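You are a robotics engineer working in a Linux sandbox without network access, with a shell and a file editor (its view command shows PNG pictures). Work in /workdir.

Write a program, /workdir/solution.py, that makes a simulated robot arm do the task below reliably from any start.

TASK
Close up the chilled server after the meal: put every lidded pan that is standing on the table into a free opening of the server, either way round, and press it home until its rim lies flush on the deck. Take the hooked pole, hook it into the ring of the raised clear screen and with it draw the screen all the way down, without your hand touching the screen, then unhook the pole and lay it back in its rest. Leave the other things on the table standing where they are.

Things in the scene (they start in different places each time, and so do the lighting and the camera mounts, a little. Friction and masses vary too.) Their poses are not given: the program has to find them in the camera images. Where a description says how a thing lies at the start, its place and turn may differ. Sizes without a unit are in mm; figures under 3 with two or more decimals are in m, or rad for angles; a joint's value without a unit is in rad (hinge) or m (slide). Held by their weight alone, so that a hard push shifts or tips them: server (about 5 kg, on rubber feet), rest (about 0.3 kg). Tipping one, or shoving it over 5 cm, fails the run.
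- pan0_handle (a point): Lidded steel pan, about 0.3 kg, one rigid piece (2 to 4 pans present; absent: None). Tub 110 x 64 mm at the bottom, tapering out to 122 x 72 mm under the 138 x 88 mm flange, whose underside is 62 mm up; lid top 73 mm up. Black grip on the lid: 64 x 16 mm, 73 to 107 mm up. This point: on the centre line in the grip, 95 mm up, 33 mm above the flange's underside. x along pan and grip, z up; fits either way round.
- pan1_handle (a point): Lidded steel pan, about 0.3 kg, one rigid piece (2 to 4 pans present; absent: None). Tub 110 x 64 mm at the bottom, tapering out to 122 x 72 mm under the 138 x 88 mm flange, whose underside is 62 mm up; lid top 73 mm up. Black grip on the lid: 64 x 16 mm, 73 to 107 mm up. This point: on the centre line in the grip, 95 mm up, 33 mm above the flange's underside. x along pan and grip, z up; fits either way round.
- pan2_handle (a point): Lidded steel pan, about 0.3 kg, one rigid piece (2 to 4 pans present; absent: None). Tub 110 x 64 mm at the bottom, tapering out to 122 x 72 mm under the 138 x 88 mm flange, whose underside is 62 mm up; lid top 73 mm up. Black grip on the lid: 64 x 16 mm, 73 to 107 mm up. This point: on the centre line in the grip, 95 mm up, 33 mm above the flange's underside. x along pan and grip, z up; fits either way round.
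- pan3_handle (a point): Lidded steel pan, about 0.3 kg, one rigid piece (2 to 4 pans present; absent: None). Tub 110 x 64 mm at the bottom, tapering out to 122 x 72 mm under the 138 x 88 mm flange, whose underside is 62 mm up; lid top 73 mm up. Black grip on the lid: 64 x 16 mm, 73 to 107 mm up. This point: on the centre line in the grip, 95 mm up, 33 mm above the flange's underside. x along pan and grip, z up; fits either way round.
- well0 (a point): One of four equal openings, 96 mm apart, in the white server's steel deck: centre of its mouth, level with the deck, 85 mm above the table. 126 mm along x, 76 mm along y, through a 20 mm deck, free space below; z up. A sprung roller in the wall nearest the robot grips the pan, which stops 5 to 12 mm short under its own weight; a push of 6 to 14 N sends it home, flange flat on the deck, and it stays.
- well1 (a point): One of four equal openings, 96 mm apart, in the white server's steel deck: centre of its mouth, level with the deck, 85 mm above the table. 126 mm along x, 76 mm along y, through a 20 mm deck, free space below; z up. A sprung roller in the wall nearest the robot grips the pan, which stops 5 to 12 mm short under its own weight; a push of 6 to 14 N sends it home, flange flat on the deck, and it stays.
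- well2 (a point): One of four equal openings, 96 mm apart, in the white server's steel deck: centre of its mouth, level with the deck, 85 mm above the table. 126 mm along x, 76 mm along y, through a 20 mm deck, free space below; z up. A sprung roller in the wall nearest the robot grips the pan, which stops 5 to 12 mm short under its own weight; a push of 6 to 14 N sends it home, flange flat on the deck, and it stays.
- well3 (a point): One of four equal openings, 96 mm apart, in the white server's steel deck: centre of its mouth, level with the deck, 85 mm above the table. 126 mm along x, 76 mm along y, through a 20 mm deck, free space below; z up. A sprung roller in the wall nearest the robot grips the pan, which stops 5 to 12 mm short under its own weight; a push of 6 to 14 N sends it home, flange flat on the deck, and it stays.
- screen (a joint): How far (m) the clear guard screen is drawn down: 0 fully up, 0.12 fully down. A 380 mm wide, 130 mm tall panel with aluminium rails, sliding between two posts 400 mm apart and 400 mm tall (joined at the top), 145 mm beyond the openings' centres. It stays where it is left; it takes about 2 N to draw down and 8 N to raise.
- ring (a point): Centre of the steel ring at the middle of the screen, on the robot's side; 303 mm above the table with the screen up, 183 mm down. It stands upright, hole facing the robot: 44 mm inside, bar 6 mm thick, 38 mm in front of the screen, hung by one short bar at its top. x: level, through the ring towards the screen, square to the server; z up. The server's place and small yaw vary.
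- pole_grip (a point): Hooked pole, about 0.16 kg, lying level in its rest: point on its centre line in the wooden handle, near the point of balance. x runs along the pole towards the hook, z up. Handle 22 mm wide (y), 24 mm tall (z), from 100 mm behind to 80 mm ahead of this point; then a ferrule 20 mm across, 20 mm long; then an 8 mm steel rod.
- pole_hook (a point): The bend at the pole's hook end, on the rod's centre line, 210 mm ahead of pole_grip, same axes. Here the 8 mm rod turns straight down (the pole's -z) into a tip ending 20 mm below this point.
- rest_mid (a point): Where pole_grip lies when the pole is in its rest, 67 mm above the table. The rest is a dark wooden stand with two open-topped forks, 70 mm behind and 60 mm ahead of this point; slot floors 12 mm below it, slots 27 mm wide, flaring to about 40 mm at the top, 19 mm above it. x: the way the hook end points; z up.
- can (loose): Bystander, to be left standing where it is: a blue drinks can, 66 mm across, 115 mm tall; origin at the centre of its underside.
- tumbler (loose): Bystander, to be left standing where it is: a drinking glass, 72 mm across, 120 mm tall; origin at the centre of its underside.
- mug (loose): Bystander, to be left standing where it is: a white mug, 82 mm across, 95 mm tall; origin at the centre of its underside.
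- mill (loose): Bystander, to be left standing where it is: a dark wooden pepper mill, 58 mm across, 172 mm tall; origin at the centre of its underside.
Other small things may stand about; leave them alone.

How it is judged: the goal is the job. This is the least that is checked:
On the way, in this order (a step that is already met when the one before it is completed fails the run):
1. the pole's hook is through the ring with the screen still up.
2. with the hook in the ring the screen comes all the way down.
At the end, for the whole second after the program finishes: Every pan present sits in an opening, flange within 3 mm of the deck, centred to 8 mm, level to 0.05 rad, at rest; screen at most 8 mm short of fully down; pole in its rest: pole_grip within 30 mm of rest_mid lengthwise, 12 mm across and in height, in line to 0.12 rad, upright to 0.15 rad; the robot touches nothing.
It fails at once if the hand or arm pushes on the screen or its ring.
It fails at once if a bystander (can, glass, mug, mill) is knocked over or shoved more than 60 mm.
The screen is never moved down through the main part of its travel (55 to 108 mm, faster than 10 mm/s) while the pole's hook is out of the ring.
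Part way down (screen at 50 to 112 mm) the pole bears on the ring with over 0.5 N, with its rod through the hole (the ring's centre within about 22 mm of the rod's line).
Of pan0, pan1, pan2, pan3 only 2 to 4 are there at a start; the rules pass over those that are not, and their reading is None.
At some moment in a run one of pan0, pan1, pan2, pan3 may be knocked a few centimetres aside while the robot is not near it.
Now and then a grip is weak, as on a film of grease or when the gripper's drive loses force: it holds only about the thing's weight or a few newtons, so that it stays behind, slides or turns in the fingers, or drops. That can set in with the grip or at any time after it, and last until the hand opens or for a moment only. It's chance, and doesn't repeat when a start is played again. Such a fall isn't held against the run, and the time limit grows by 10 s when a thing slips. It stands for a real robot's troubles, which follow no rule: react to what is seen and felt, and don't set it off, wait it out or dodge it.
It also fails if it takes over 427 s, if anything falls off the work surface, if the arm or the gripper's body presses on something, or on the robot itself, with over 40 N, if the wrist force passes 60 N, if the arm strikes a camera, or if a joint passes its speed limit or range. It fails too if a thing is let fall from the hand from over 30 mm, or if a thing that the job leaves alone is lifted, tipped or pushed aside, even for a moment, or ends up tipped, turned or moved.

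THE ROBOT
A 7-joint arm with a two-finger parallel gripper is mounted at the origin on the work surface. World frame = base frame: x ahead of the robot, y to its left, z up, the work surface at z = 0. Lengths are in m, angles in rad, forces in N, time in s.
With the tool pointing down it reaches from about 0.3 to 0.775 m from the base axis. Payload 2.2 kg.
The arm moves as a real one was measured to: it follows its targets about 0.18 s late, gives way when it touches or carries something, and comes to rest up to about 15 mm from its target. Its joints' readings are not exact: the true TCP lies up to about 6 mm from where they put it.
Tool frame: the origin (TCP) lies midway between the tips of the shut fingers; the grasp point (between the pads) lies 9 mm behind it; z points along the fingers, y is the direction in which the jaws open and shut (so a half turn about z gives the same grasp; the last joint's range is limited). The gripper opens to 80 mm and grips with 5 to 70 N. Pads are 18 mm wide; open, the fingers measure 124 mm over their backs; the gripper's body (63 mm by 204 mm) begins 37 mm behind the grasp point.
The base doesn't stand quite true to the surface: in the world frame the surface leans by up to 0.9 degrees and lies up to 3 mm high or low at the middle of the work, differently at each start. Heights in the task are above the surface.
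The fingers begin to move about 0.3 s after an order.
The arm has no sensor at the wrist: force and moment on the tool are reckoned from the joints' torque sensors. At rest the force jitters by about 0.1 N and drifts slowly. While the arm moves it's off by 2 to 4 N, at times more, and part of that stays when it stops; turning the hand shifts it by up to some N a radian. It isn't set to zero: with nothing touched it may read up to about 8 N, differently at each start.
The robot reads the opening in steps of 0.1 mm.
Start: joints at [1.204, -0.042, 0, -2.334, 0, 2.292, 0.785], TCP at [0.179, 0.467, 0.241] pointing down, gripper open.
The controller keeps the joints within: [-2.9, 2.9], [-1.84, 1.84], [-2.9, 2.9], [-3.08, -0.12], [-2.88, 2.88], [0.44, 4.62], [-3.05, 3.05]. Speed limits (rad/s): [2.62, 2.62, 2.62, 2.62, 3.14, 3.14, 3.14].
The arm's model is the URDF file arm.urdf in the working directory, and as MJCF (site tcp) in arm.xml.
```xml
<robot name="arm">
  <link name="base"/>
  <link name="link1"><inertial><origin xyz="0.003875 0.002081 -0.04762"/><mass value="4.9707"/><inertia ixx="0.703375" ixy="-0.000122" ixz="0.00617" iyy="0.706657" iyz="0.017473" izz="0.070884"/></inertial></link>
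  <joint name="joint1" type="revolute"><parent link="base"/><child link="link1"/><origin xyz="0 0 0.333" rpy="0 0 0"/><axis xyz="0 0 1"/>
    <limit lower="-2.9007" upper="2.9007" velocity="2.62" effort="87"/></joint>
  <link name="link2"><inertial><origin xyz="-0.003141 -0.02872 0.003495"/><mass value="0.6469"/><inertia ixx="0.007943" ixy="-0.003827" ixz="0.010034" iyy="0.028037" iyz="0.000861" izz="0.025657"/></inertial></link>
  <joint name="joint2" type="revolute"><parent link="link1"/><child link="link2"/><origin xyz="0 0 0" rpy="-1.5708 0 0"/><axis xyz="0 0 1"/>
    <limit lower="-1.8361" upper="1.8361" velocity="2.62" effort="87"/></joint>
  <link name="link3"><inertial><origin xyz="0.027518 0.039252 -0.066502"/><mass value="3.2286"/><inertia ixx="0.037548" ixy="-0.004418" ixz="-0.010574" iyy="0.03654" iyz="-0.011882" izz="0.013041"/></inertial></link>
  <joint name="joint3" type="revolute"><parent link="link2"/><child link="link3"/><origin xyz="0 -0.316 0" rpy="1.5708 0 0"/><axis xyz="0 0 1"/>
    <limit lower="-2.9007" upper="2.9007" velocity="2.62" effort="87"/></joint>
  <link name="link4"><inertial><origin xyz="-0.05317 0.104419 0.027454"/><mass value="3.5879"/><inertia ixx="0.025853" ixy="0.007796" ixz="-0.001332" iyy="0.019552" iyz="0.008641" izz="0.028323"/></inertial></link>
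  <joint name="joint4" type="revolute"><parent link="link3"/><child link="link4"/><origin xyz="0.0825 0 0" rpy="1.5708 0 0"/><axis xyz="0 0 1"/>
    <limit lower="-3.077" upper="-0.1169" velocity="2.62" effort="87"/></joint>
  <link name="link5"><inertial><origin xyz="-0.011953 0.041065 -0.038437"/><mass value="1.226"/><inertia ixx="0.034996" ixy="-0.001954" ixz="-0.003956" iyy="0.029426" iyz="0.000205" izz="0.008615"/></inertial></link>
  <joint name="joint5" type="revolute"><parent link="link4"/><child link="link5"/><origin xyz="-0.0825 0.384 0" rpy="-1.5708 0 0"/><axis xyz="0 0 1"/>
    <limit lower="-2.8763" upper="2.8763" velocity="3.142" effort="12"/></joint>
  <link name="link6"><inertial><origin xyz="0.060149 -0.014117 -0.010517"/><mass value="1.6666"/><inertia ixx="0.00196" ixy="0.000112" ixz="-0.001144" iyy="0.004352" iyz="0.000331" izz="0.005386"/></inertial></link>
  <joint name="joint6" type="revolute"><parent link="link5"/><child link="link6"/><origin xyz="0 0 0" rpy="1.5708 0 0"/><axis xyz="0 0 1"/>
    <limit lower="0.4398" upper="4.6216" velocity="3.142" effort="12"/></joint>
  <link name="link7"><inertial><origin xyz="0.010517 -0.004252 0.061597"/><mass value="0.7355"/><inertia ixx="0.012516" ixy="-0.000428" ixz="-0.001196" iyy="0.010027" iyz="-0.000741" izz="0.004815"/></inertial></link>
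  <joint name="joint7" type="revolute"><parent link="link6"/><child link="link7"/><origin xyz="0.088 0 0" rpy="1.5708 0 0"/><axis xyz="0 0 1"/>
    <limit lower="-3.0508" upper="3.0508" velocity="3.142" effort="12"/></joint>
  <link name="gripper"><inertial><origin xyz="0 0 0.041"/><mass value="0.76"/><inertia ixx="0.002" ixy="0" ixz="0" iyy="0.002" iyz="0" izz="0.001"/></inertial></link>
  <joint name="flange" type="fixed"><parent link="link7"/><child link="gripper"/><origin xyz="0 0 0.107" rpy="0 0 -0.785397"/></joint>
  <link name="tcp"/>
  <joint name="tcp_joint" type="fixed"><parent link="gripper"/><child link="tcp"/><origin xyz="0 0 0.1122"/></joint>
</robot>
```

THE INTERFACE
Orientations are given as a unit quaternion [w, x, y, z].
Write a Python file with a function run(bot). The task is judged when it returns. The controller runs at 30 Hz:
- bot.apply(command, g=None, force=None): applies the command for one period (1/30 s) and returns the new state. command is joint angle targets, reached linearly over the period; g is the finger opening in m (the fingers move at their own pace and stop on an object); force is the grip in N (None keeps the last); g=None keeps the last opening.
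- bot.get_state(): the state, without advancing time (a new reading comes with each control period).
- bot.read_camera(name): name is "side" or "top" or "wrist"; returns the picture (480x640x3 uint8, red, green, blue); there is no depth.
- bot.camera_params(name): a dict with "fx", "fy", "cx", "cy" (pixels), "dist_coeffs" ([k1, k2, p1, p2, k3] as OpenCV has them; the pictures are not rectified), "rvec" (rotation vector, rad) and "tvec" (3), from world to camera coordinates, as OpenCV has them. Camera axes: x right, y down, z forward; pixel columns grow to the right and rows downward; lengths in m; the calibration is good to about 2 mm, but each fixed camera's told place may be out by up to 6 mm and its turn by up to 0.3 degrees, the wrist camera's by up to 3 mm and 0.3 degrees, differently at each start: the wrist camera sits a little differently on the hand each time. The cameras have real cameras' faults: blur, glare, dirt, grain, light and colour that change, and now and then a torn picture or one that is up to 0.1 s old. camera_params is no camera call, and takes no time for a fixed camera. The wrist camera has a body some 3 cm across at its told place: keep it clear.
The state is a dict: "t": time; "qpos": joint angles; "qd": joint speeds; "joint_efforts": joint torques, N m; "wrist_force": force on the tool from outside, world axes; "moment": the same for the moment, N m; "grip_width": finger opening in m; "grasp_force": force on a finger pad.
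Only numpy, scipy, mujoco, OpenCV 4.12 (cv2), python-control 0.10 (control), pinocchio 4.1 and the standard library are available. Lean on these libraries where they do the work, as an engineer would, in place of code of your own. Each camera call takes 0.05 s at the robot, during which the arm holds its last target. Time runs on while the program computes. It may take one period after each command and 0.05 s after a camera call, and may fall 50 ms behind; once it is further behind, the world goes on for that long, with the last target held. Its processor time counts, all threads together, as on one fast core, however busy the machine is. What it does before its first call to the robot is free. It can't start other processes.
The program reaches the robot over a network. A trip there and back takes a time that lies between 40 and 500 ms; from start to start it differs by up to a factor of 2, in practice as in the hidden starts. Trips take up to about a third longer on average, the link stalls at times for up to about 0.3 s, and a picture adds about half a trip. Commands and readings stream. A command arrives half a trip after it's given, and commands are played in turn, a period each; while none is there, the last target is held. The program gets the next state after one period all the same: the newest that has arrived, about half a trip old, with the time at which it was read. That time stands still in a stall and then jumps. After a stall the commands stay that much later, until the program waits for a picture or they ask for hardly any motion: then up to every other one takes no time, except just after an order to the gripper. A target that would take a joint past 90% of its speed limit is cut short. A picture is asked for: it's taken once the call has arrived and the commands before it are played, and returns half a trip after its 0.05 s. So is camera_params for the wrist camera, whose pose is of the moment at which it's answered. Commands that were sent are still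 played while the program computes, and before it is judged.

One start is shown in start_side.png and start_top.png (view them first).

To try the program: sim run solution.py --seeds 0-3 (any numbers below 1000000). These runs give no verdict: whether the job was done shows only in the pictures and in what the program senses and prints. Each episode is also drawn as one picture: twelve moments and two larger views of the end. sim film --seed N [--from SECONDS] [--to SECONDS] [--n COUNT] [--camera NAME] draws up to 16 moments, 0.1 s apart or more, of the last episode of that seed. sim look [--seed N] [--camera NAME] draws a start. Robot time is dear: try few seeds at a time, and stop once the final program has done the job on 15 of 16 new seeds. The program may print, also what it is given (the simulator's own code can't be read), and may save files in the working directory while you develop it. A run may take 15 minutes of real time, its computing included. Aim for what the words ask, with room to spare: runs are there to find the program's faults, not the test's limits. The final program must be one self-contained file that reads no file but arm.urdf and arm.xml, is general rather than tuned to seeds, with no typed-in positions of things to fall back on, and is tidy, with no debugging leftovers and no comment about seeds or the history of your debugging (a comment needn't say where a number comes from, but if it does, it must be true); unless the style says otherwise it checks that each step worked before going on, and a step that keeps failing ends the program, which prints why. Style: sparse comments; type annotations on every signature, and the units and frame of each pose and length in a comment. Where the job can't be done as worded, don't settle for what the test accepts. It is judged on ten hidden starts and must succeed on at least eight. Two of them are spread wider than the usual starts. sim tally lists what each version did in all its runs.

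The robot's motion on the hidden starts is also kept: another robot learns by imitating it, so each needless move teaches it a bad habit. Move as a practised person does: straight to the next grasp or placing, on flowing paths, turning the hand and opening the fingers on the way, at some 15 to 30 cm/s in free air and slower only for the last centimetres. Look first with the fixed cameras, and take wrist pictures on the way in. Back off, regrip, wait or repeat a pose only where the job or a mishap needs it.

View /workdir/start_side.png

View /workdir/start_top.png

```bash
cd /workdir; ls -la; cat arm.xml; sim --help; nproc; free -g; python -V
```

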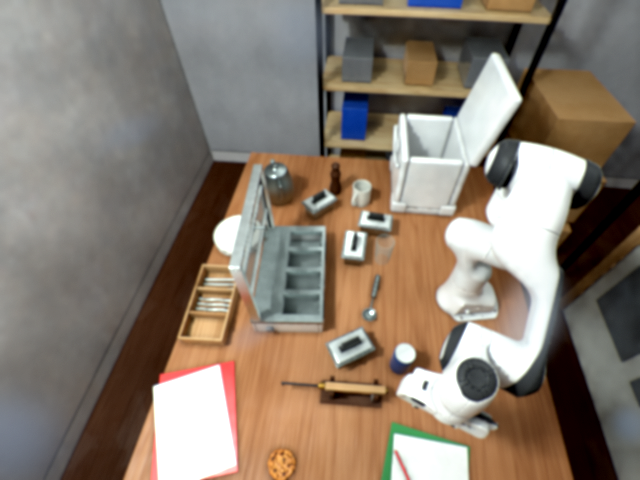

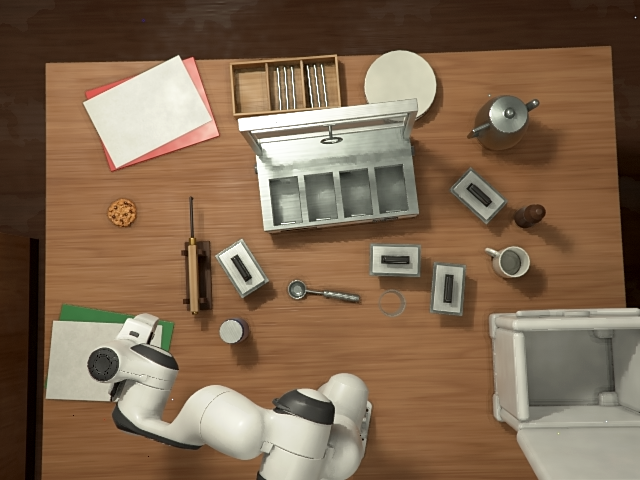

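```text
total 732
drwxr-xr-x  3 agent agent   4096 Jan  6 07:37 .
drwxr-xr-x 23 root  root    4096 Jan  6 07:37 ..
-rw-r--r--  1 agent agent   3568 Jan  1  1970 arm.urdf
-rw-r--r--  1 agent agent   2542 Jan  1  1970 arm.xml
drwxr-xr-x  2 agent agent   4096 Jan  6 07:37 pics
-rw-r--r--  1 agent agent 361562 Jan  1  1970 start_side.png
-rw-r--r--  1 agent agent 361815 Jan  1  1970 start_top.png
<mujoco model="arm">
  <compiler angle="radian" eulerseq="XYZ"/>
  <worldbody>
    <body name="link1" pos="0 0 0.333" euler="0 0 0">
      <joint name="joint1" axis="0 0 1" range="-2.9007 2.9007" armature="0.0803"/>
      <inertial pos="0.003875 0.002081 -0.04762" mass="4.9707" fullinertia="0.703375 0.706657 0.070884 -0.000122 0.00617 0.017473"/>
      <body name="link2" pos="0 0 0" euler="-1.5708 0 0">
        <joint name="joint2" axis="0 0 1" range="-1.8361 1.8361" armature="0.0133"/>
        <inertial pos="-0.003141 -0.02872 0.003495" mass="0.6469" fullinertia="0.007943 0.028037 0.025657 -0.003827 0.010034 0.000861"/>
        <body name="link3" pos="0 -0.316 0" euler="1.5708 0 0">
          <joint name="joint3" axis="0 0 1" range="-2.9007 2.9007" armature="0.0404"/>
          <inertial pos="0.027518 0.039252 -0.066502" mass="3.2286" fullinertia="0.037548 0.03654 0.013041 -0.004418 -0.010574 -0.011882"/>
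          <body name="link4" pos="0.0825 0 0" euler="1.5708 0 0">
            <joint name="joint4" axis="0 0 1" range="-3.077 -0.1169" armature="0.0903"/>
            <inertial pos="-0.05317 0.104419 0.027454" mass="3.5879" fullinertia="0.025853 0.019552 0.028323 0.007796 -0.001332 0.008641"/>
            <body name="link5" pos="-0.0825 0.384 0" euler="-1.5708 0 0">
              <joint name="joint5" axis="0 0 1" range="-2.8763 2.8763" armature="0.109"/>
              <inertial pos="-0.011953 0.041065 -0.038437" mass="1.226" fullinertia="0.034996 0.029426 0.008615 -0.001954 -0.003956 0.000205"/>
              <body name="link6" pos="0 0 0" euler="1.5708 0 0">
                <joint name="joint6" axis="0 0 1" range="0.4398 4.6216" armature="0.0854"/>
                <inertial pos="0.060149 -0.014117 -0.010517" mass="1.6666" fullinertia="0.00196 0.004352 0.005386 0.000112 -0.001144 0.000331"/>
                <body name="link7" pos="0.088 0 0" euler="1.5708 0 0">
                  <joint name="joint7" axis="0 0 1" range="-3.0508 3.0508" armature="0.0305"/>
                  <inertial pos="0.010517 -0.004252 0.061597" mass="0.7355" fullinertia="0.012516 0.010027 0.004815 -0.000428 -0.001196 -0.000741"/>
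                  <body name="gripper" pos="0 0 0.107" euler="0 0 -0.785397">
                    <inertial pos="0 0 0.041" mass="0.76" diaginertia="0.002 0.002 0.001"/>
                    <site name="tcp" pos="0 0 0.1122"/>
                  </body>
                </body>
              </body>
            </body>
          </body>
        </body>
      </body>
    </body>
  </worldbody>
</mujoco>usage: sim [-h] {run,look,film,tally} ...

positional arguments:
  {run,look,film,tally}

options:
  -h, --help            show this help message and exit
4
               total        used        free      shared  buff/cache   available
Mem:               7           0           6           0           0           7
Swap:              0           0           0
Python 3.13.15
```

```bash
cd /workdir; for c in run look film tally; do sim $c --help; done; ls pics; for s in 1 2 3; do sim look --seed $s; done; sim look --seed 1 --camera wrist; ls pics; pip list 2>/dev/null
```

```text
usage: sim run [-h] [--seeds SEEDS] [--film] program

positional arguments:
  program

options:
  -h, --help     show this help message and exit
  --seeds SEEDS
  --film
usage: sim look [-h] [--seed SEED] [--camera CAMERA]

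options:
  -h, --help       show this help message and exit
  --seed SEED
  --camera CAMERA
usage: sim film [-h] [--seed SEED] [--from START] [--to STOP] [--n N]
                [--camera CAMERA]

options:
  -h, --help       show this help message and exit
  --seed SEED
  --from START
  --to STOP
  --n N
  --camera CAMERA
usage: sim tally [-h] [program]

positional arguments:
  program

options:
  -h, --help  show this help message and exit
picture: /workdir/pics/look_1.png
picture: /workdir/pics/look_2.png
picture: /workdir/pics/look_3.png
picture: /workdir/pics/look_4.png
look_1.png
look_2.png
look_3.png
look_4.png
```

View /workdir/pics/look_1.png

View /workdir/pics/look_2.png

View /workdir/pics/look_4.png

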